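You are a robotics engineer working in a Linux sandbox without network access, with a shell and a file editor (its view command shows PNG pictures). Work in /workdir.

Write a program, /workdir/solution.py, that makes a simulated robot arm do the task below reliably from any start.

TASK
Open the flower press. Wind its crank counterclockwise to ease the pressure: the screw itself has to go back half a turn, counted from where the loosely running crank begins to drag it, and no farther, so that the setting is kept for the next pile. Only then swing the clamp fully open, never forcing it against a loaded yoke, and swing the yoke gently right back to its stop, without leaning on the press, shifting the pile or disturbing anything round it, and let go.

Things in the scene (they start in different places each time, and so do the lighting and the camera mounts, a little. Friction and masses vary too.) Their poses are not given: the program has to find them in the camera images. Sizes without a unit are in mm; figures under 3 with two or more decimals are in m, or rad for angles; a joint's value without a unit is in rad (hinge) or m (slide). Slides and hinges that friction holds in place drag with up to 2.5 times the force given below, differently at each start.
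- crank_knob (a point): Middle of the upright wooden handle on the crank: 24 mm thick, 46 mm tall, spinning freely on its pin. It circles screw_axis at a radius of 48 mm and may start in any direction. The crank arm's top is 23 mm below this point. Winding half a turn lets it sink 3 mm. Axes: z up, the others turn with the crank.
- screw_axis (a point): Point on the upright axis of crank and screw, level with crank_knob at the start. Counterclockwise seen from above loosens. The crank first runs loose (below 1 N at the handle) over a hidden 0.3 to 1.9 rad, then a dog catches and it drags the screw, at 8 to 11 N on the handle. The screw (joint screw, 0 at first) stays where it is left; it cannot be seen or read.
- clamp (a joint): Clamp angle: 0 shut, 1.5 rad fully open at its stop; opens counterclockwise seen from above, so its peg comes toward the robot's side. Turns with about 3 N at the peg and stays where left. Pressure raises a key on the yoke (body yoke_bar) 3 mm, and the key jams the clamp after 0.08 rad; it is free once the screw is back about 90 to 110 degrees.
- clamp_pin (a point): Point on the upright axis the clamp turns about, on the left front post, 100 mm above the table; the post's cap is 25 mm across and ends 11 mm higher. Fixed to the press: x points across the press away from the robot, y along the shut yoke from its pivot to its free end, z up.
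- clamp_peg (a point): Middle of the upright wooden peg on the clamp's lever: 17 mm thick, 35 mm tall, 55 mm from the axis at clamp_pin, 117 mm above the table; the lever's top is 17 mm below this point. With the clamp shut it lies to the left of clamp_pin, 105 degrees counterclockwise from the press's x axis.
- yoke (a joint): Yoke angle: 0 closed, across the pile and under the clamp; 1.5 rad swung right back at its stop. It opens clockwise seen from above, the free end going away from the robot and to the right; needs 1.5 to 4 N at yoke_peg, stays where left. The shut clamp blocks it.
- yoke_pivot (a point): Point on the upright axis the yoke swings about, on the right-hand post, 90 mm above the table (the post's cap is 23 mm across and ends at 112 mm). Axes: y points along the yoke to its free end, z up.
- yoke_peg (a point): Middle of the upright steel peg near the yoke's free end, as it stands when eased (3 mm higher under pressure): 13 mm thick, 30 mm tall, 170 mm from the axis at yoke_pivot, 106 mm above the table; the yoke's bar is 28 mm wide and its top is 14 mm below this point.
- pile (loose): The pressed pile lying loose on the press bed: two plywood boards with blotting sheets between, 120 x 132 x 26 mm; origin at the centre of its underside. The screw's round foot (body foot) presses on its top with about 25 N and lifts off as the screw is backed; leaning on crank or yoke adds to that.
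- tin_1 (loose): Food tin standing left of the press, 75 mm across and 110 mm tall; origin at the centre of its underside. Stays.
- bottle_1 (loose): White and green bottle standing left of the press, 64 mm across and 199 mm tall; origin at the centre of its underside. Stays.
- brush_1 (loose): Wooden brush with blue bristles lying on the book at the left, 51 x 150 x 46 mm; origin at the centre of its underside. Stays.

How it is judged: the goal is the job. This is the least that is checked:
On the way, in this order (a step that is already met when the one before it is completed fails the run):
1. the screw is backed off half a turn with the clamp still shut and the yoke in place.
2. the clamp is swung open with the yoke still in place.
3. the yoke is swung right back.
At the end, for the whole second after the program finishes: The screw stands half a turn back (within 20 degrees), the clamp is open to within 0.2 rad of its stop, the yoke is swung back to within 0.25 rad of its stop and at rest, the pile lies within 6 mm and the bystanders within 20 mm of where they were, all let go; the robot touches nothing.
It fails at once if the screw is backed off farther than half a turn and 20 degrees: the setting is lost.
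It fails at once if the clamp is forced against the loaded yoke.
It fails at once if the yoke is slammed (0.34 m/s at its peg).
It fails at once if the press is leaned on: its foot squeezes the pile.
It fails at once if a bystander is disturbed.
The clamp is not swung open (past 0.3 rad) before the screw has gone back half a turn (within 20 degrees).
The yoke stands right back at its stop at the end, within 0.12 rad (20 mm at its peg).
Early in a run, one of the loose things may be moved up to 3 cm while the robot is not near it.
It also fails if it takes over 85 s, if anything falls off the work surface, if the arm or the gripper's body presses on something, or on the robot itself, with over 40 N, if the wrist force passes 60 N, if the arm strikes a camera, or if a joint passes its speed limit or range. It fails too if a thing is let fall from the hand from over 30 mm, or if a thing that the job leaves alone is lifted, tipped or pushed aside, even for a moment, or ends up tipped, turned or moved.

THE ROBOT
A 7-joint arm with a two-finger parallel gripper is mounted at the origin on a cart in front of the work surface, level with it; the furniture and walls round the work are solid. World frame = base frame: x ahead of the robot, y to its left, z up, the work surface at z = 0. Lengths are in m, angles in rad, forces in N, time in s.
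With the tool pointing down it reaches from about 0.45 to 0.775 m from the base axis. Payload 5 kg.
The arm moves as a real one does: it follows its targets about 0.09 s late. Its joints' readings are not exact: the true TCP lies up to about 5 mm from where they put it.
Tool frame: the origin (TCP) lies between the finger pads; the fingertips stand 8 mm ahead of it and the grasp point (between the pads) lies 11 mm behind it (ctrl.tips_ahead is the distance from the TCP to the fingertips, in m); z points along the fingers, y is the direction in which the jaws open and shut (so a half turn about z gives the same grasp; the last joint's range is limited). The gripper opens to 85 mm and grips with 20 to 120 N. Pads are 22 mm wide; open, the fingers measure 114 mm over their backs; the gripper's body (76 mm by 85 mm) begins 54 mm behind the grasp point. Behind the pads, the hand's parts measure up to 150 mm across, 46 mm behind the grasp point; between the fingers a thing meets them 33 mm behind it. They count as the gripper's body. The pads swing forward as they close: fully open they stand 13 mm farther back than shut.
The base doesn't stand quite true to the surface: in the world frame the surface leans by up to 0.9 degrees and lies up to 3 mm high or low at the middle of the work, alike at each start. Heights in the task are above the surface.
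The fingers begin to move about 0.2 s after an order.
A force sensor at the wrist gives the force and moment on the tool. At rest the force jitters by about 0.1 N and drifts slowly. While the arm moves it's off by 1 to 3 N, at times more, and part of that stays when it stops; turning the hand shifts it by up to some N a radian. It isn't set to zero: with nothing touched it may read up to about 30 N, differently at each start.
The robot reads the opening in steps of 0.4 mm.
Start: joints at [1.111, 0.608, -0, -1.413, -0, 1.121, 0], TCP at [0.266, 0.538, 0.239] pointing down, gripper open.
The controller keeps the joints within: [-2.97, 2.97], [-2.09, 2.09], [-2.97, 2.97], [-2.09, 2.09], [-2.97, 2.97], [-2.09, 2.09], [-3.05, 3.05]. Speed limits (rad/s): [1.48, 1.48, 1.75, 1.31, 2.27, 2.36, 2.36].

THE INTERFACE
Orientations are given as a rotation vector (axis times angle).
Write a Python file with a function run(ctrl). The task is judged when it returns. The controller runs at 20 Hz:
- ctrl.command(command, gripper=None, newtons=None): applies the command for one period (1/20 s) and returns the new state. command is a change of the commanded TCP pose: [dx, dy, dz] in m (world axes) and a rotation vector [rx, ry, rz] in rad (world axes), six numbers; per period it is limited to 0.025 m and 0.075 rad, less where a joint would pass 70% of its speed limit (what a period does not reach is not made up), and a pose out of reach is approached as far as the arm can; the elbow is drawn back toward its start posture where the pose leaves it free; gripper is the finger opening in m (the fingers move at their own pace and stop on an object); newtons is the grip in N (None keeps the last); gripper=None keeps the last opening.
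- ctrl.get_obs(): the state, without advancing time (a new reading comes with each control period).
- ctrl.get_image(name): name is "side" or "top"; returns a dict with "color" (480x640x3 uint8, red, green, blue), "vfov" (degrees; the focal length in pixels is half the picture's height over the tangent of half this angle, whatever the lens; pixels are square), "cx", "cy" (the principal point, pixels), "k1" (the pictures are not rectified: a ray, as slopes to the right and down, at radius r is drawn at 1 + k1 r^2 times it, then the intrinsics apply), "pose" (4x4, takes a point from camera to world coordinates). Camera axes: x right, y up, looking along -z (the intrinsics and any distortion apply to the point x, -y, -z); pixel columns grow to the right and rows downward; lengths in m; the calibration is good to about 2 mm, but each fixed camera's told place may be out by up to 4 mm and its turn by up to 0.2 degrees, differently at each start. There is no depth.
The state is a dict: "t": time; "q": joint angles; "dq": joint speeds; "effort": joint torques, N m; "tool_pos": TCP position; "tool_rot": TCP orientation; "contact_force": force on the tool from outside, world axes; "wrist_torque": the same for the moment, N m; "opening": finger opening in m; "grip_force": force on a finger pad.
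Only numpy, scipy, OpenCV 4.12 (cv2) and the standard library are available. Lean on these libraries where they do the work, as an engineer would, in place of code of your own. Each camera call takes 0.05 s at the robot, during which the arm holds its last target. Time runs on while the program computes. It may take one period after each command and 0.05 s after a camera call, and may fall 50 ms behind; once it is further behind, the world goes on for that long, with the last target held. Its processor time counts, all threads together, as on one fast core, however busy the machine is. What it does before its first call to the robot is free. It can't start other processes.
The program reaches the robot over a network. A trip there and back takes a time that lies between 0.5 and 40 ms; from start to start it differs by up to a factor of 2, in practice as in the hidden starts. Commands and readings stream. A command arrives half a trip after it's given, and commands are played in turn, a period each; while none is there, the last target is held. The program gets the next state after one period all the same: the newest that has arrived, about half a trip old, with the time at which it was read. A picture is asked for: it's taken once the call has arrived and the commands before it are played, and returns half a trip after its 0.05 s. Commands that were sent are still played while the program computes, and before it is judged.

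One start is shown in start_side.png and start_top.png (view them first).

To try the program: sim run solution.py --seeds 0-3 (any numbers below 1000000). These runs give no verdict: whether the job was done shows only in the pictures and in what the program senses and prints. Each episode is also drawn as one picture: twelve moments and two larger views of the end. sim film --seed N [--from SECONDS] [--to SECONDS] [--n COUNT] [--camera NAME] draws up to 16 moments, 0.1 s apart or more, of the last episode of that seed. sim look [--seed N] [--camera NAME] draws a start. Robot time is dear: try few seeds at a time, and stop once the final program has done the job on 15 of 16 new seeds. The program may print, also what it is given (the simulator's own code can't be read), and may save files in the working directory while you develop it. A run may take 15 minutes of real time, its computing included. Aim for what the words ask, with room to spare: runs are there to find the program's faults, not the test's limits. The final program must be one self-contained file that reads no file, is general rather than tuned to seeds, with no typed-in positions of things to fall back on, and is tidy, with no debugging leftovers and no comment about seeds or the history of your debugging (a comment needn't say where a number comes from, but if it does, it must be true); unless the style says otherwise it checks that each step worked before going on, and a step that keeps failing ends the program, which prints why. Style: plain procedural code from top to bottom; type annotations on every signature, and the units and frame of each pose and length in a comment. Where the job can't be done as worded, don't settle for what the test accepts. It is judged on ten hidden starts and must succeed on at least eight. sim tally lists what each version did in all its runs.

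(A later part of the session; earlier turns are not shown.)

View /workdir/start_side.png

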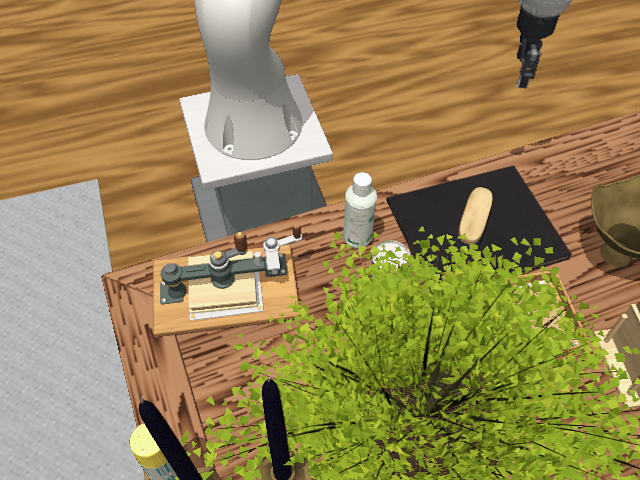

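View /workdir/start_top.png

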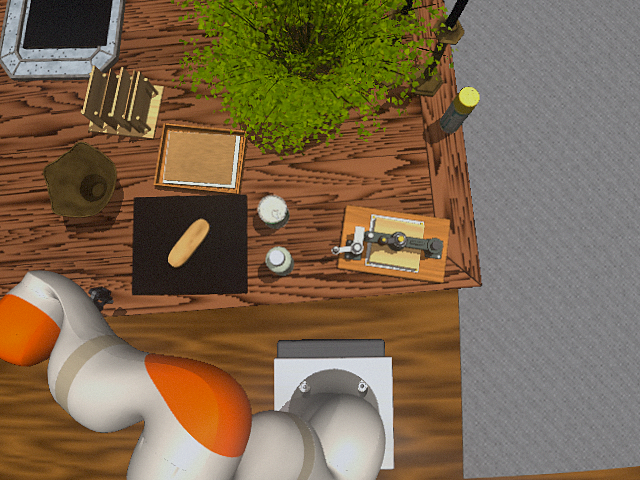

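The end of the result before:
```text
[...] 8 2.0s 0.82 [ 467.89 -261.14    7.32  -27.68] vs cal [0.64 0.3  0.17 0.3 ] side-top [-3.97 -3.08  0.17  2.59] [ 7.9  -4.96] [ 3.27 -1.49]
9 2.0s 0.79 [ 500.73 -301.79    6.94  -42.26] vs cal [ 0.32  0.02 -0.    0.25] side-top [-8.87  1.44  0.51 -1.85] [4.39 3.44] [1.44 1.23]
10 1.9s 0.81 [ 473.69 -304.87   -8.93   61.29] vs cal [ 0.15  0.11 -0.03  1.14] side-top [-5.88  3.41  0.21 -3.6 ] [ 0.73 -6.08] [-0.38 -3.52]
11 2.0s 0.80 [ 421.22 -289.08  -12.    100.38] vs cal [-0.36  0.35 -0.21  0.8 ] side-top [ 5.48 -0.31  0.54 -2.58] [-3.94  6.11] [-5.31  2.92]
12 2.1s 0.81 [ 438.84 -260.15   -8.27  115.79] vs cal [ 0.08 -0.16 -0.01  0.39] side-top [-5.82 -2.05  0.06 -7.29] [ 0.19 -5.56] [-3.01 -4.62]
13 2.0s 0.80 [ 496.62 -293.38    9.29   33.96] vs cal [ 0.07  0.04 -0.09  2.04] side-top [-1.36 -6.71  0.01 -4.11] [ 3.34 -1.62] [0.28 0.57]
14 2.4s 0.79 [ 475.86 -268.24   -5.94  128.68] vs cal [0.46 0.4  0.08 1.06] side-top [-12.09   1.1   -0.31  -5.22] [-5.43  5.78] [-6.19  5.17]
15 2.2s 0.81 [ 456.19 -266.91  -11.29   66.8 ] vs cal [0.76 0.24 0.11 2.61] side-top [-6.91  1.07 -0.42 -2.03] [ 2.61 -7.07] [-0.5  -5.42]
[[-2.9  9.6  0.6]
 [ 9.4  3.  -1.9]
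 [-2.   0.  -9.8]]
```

```bash
cd /workdir; mkdir -p logs; cat > tail.py <<'E'


_run = run
def run(ctrl):
    import pickle, sys, time, traceback
    log=[]; imgs=[]
    class W:
        tips_ahead=ctrl.tips_ahead
        def get_obs(s): return ctrl.get_obs()
        def get_image(s,n):
            r=ctrl.get_image(n); imgs.append((n,r)); return r
        def command(s,c,**k):
            o=ctrl.command(c,**k); f=sys._getframe(1); names=[]
            while f: names.append(f.f_code.co_name); f=f.f_back
            log.append({**o,'cmd':np.array(c),'fn':names[:names.index('run')]}); return o
    name='logs/%d.pkl'%(time.time_ns()//1000%10**10); print(name)
    try: _run(W())
    finally: pickle.dump((log,imgs),open(name,'wb'))
E
cat > plot.py <<'E'
import pickle,sys,numpy as np,cv2
def panel(t,Y,title,marks=(),W=1800,H=260):
    im=np.full((H,W,3),255,np.uint8);Y=np.array(Y).reshape(len(t),-1);lo,hi=Y.min(),Y.max()+1e-9
    X=lambda v:(50+(np.array(v)-t[0])/(t[-1]-t[0])*(W-60)).astype(int);Z=lambda v:(H-15-(np.array(v)-lo)/(hi-lo)*(H-35)).astype(int)
    st=10**np.floor(np.log10((hi-lo)/2.5));st*=2 if (hi-lo)/st>12 else 1
    for v in np.arange(np.ceil(lo/st)*st,hi,st): cv2.line(im,(50,int(Z(v))),(W,int(Z(v))),(225,)*3);cv2.putText(im,'%.3g'%v,(2,int(Z(v))+4),0,.4,(0,0,0))
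    for v in np.arange(np.ceil(t[0]),t[-1],2): cv2.putText(im,'%d'%v,(int(X(v)),H-2),0,.4,(0,0,0))
    for i,(v,n) in enumerate(marks): cv2.line(im,(int(X(v)),0),(int(X(v)),H),(200,)*3);cv2.putText(im,n[:6],(int(X(v)),24+i%3*10),0,.35,(90,90,90))
    for y,c in zip(Y.T,[(0,0,220),(0,150,0),(220,0,0),(0,0,0),(0,150,200),(200,0,200),(150,150,0)]): cv2.polylines(im,[np.c_[X(t),Z(y)].astype(np.int32)],False,c,1,cv2.LINE_AA)
    cv2.putText(im,title,(60,12),0,.45,(0,0,0));return im
if __name__=='__main__':
  L,_=pickle.load(open(sys.argv[1],'rb'))
  g=lambda k:np.array([o[k] for o in L]);t=g('t');cmd=g('tool_pos')[0]+np.cumsum(g('cmd')[:,:3],0)
  nm=[[n for n in o['fn'] if n not in('step','<listcomp>')][0] for o in L]
  m=(t>float(sys.argv[2]))&(t<float(sys.argv[3])) if len(sys.argv)>2 else t>0
  marks=[(t[i],nm[i]) for i in range(1,len(t)) if nm[i]!=nm[i-1] and m[i]]
  F=g('contact_force');F=F-F[m][0]
  cv2.imwrite('p.png',np.vstack([panel(t[m],F[m],'force',marks,H=420),panel(t[m],(g('wrist_torque')-g('wrist_torque')[m][0])[m],'torque'),panel(t[m],np.clip((cmd-g('tool_pos'))[m]*1000,-5,5),'cmd-pos mm'),panel(t[m],np.c_[g('opening')*1000,g('grip_force')][m],'opening, grip',H=180),panel(t[m],g('q')[m],'q')]))
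E
cat solution.py tail.py > dev.py; time sim run dev.py --seeds 0-1
```

```text
seed 0: ran (68.96 s, 1.51 s of it while the program computed)
  peaks (forces smoothed over 0.04 s; joint_speed as a share of its limit): {'wrist_N': 23.66, 'joint_speed': 0.51}
  printed:
    logs/9620190927.pkl
    press: at [ 0.453 -0.3    0.001 -0.215], [ 2.4 -0.2  0.6] mm from where seen
    crank: drag rose 9.9 N at 0.43 rad; wound on to 3.57 rad
    clamp: drag 9.4 N, stop felt at 1.53 rad
    yoke: drag 2.4 N, stop felt at 1.50 rad
    seen at the end: crank turned 3.48 rad, clamp 1.50 rad, yoke 1.50 rad, pile moved 0.7 mm
seed 1: ran (72.22 s, 1.77 s of it while the program computed)
  peaks (forces smoothed over 0.04 s; joint_speed as a share of its limit): {'wrist_N': 16.9, 'joint_speed': 0.52}
  printed:
    logs/9620138110.pkl
    press: at [ 0.486 -0.259  0.     0.198], [ 4.  -0.4  0.5] mm from where seen
    crank: drag rose 9.7 N at 1.87 rad; wound on to 5.01 rad
    clamp: drag 5.2 N, stop felt at 1.53 rad
    yoke: drag 3.4 N, stop felt at 1.50 rad
    seen at the end: crank turned 4.93 rad, clamp 1.50 rad, yoke 1.50 rad, pile moved 0.8 mm
seed 0 drawn, picture: /workdir/pics/film_18_0.png
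seed 1 drawn, picture: /workdir/pics/film_18_1.png
2 run

real	2m14.187s
user	0m0.047s
sys	0m0.008s
```

```bash
cd /workdir; python3 plot.py logs/9620138110.pkl; cp p.png p1.png;  python3 plot.py logs/9620190927.pkl
```

View /workdir/p.png

View /workdir/p1.png

View /workdir/pics/film_18_0.png

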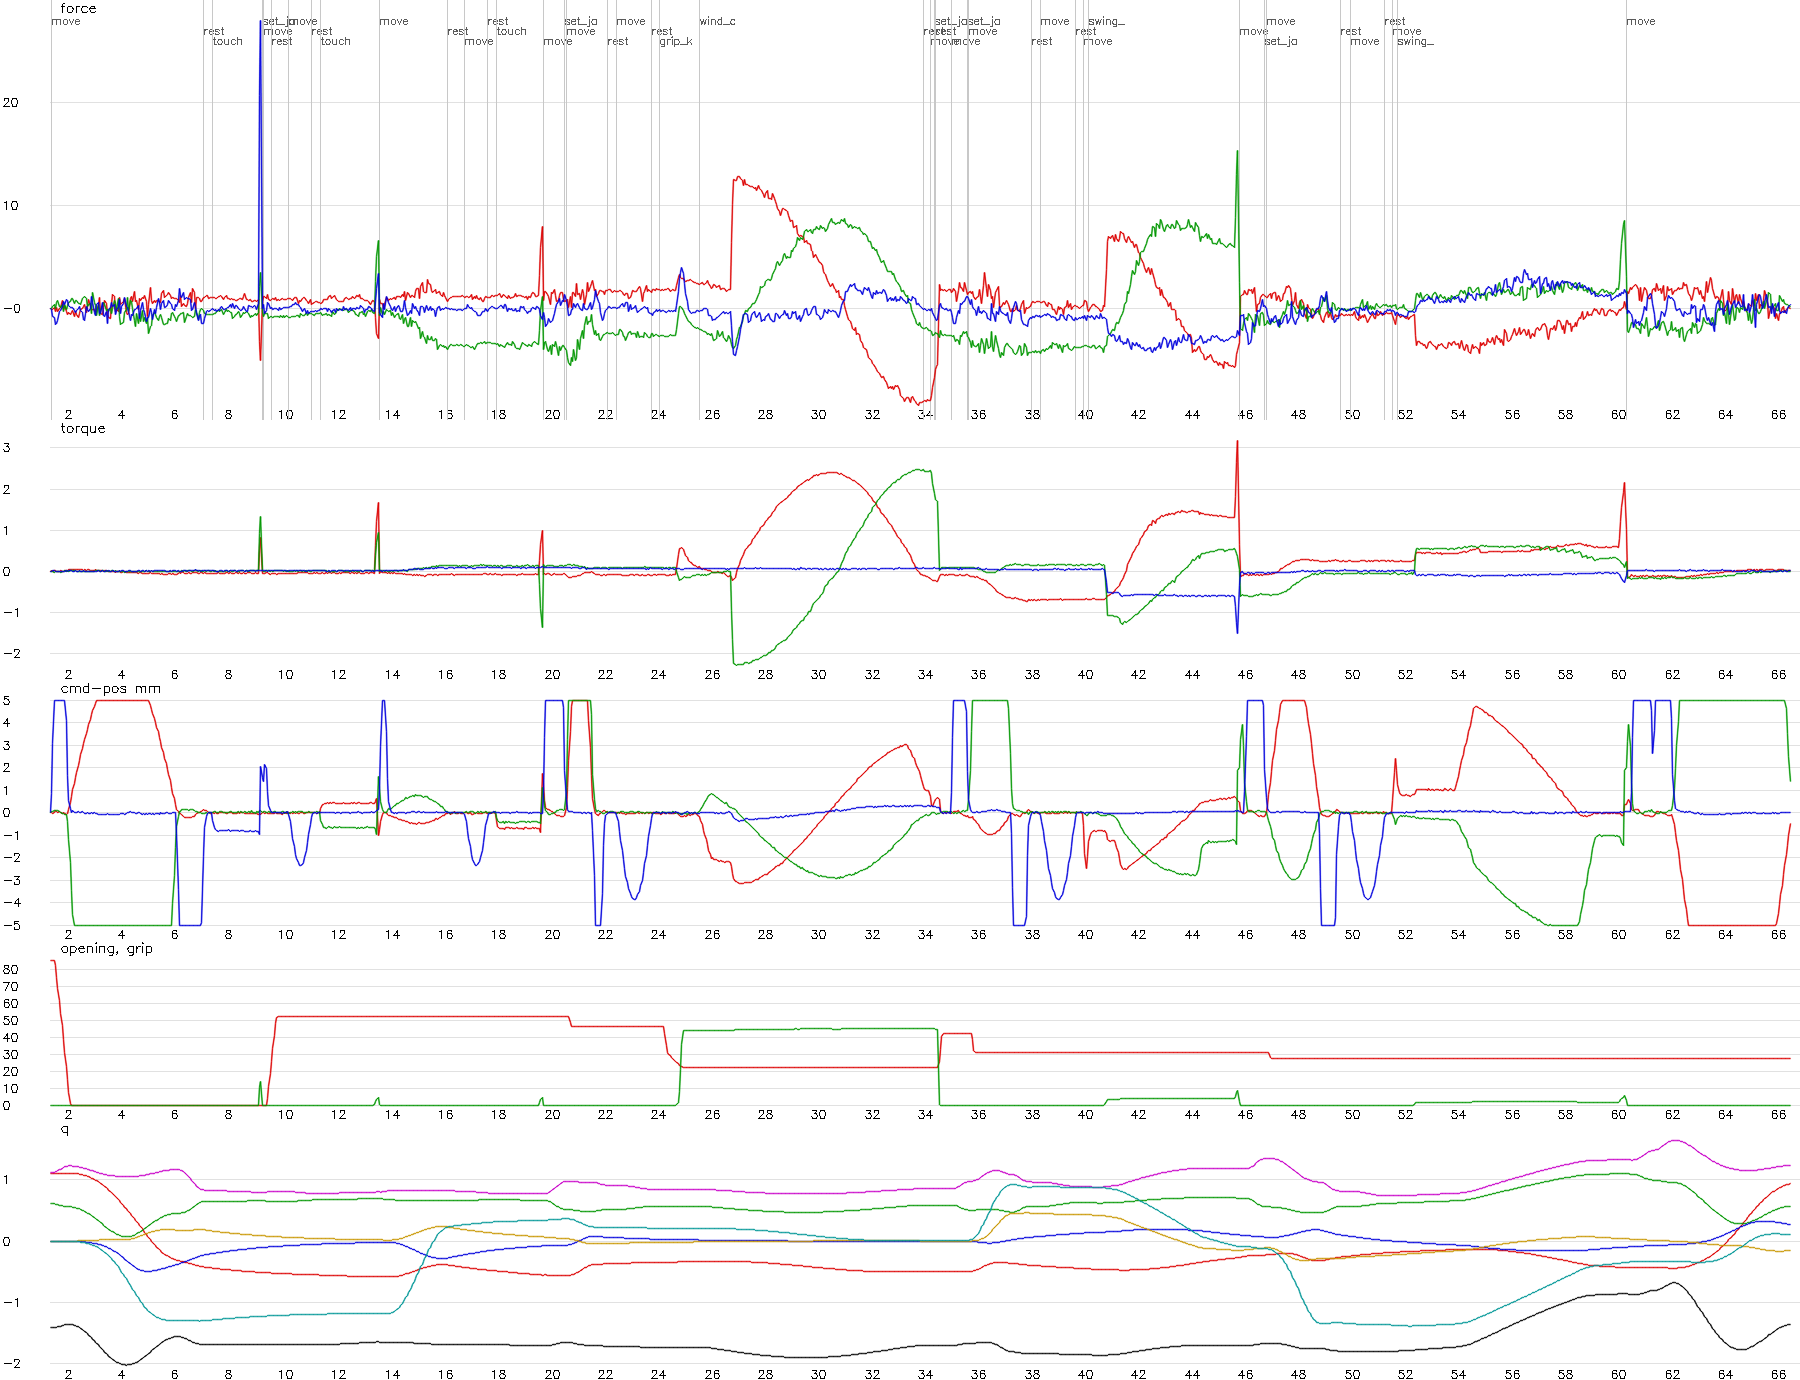

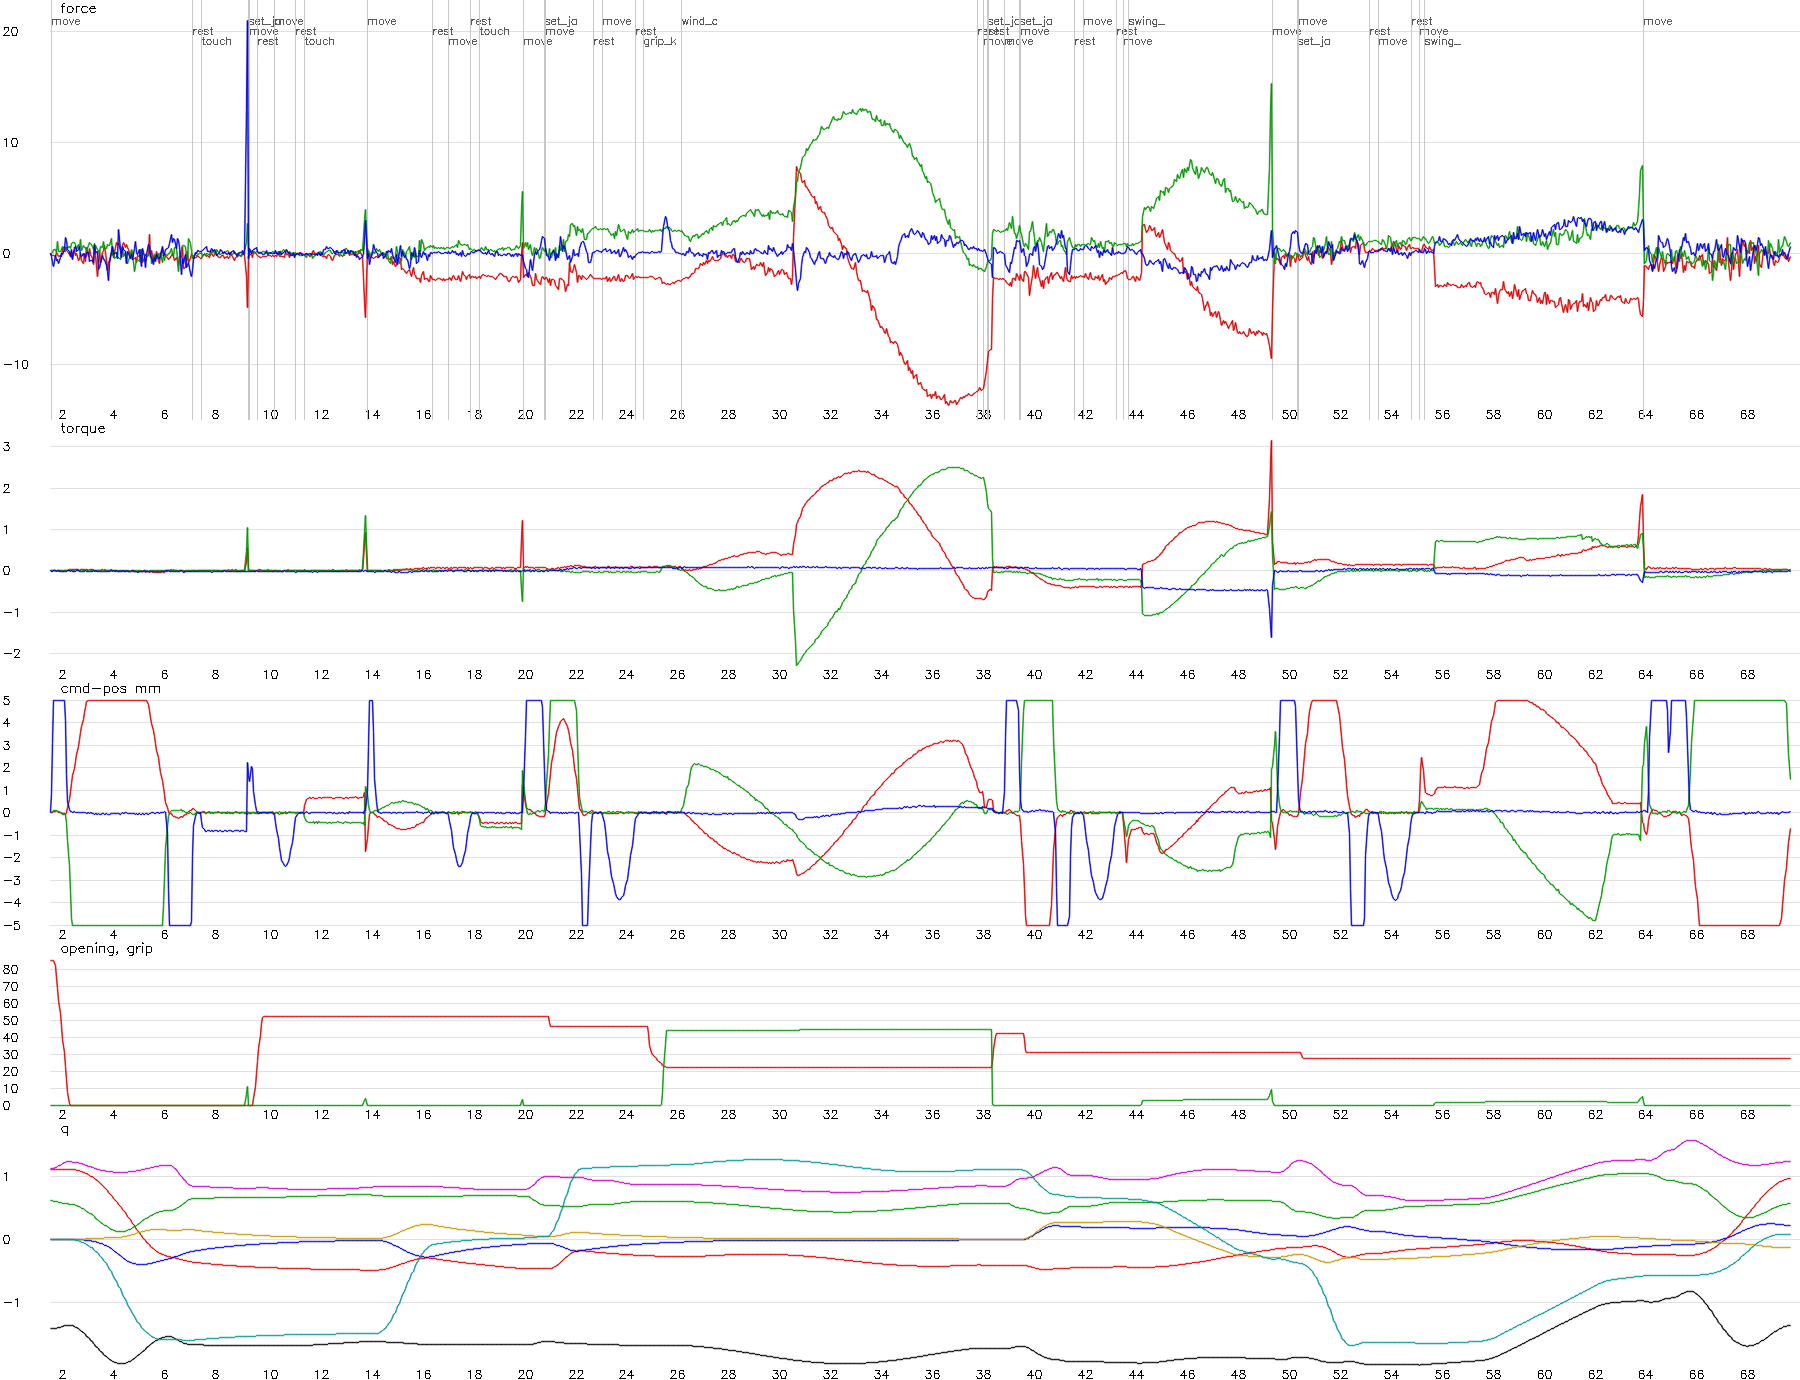

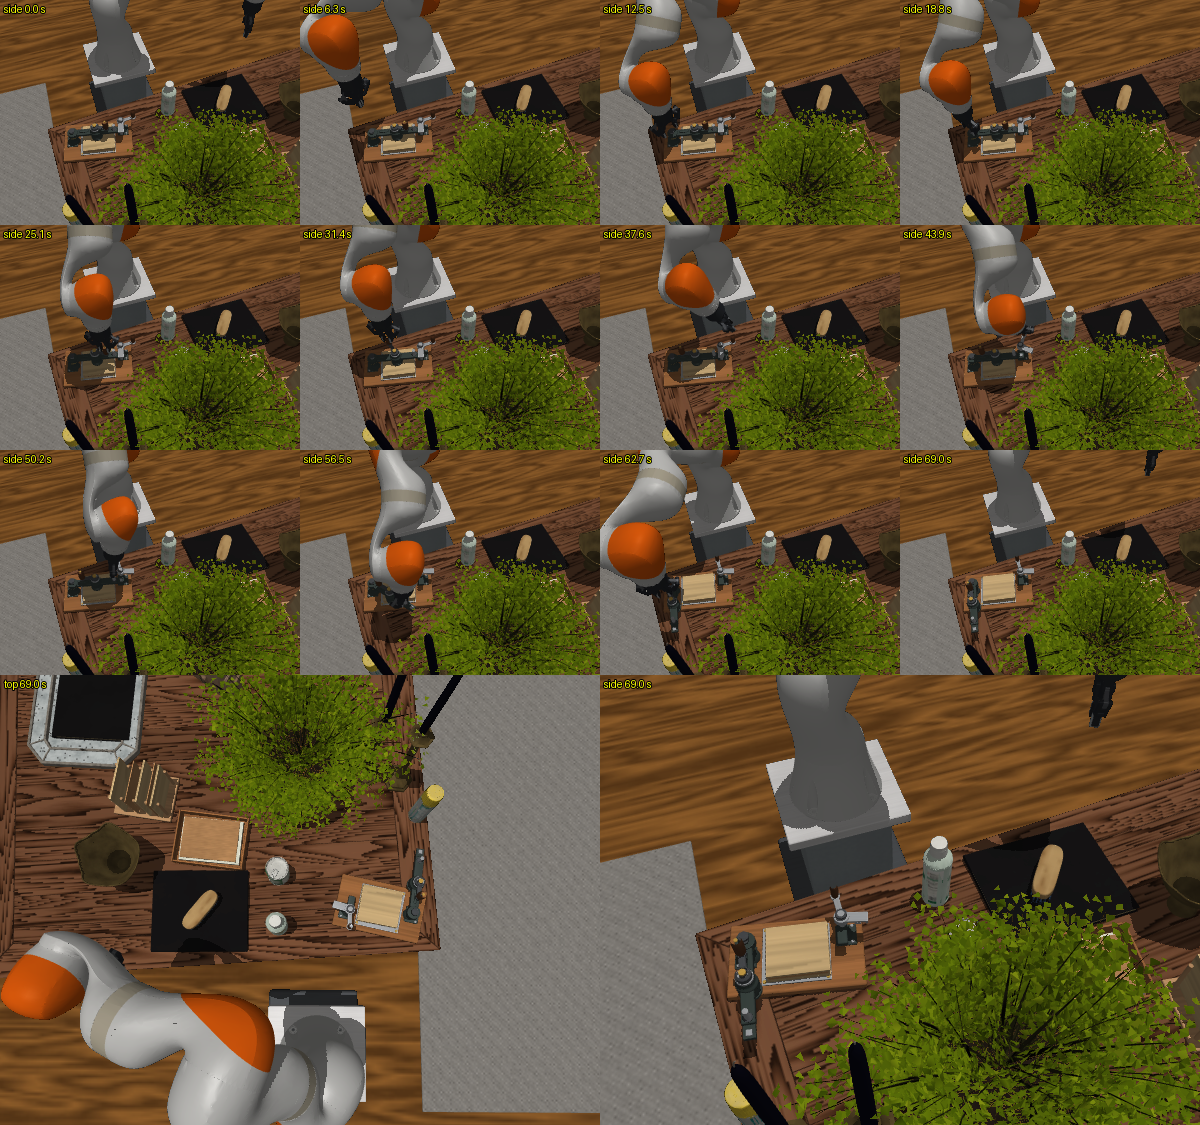

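```bash
cd /workdir; cat > an.py <<'E'
import pickle,sys,numpy as np,cv2, solution as S
from scipy.optimize import least_squares
np.set_printoptions(precision=2,suppress=True,linewidth=170)
for f in sys.argv[1:]:
    L,I=pickle.load(open(f,'rb'))
    W=[i for i,o in enumerate(L) if o['fn'][:2]==['step','wind_crank']]
    z=np.mean([o['contact_force'] for o in L if o['fn'][:2]==['rest','grip_knob']][-3:],0)
    P=np.array([L[i]['tool_pos'] for i in range(W[0],W[-1]+14)]);F=np.array([L[i]['contact_force'] for i in range(W[0],W[-1]+14)])-z
    n=len(W)
    r=least_squares(lambda c:np.hypot(*(P[:n,:2]-c[:2]).T)-c[2],[*P[:,:2].mean(0),.048])
    a=np.unwrap(np.arctan2(*(P[:,:2]-r.x[:2]).T[::-1]));d=F[:,0]*np.sin(a)-F[:,1]*np.cos(a);fr=F[:,0]*np.cos(a)+F[:,1]*np.sin(a)
    k=np.argmax(d>5)
    print(f,'R',r.x[2]*1000,'start/end deg',np.degrees(a[[0,n]]),'dz',(P[n,2]-P[0,2])*1000,'radial',fr.min().round(1),fr.max().round(1),'Fz',F[:,2].min().round(1),F[:,2].max().round(1))
    print(' a',a[k-4:k+5]-a[0],'\n d',d[k-4:k+5],'\n end',a[n-1:]-a[0],'\n',d[n-1:])
    print(' q4 min',min(o['q'][3] for o in L),'q7',min(o['q'][6] for o in L),max(o['q'][6] for o in L))
r=[]
for k in (0,3,6,9):
    n,c=I[k];u,v=S.project(c,np.array([[.53,-.19,.1]]))[0].astype(int);im=np.mean([x[1]['color'] for x in I[k:k+3]],0)[v-70:v+70,u-100:u+100,::-1]
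    r.append(cv2.resize(im.astype(np.uint8),(800,560),interpolation=cv2.INTER_CUBIC))
cv2.imwrite('c0.png',np.vstack([np.hstack(r[:2]),np.hstack(r[2:])]))
E
python3 an.py logs/*.pkl
```

View /workdir/c0.png

```text
logs/9620138110.pkl R 47.74450244580871 start/end deg [  1.66 289.18] dz -2.8899933606937878 radial -0.7 2.3 Fz -3.4 2.2
 a [1.81 1.83 1.85 1.87 1.89 1.91 1.93 1.95 1.97] 
 d [ 0.35 -0.15  0.26  4.06  8.14 10.93 10.58 10.8  10.86] 
 end [5.01 5.02 5.02 5.02 5.02 5.02 5.02 5.02 5.02 5.01 5.01 5.01 5.01 5.01] 
 [10.75 10.72 10.73 10.47 10.68 10.63 10.62 10.1   8.95  8.01  7.13  7.01  6.89  1.85]
 q4 min -1.984870253594394 q7 -1.6756488397758462 1.2616865220245153
logs/9620190927.pkl R 47.77226696800586 start/end deg [ 60.26 264.4 ] dz -2.818573875836561 radial -1.5 1.0 Fz -4.3 2.6
 a [0.36 0.38 0.41 0.42 0.44 0.46 0.48 0.5  0.52] 
 d [-0.03  0.01  0.02  4.68  8.3  10.76 10.61 10.57 10.96] 
 end [3.56 3.56 3.57 3.57 3.57 3.57 3.57 3.57 3.56 3.56 3.55 3.55 3.55 3.55] 
 [10.99 10.81 10.72 10.83 10.7  10.76 10.71 10.26  9.38  8.46  7.7   7.42  7.22 -0.52]
 q4 min -2.01986600899738 q7 -1.3846484864470108 0.9249582682359512
```

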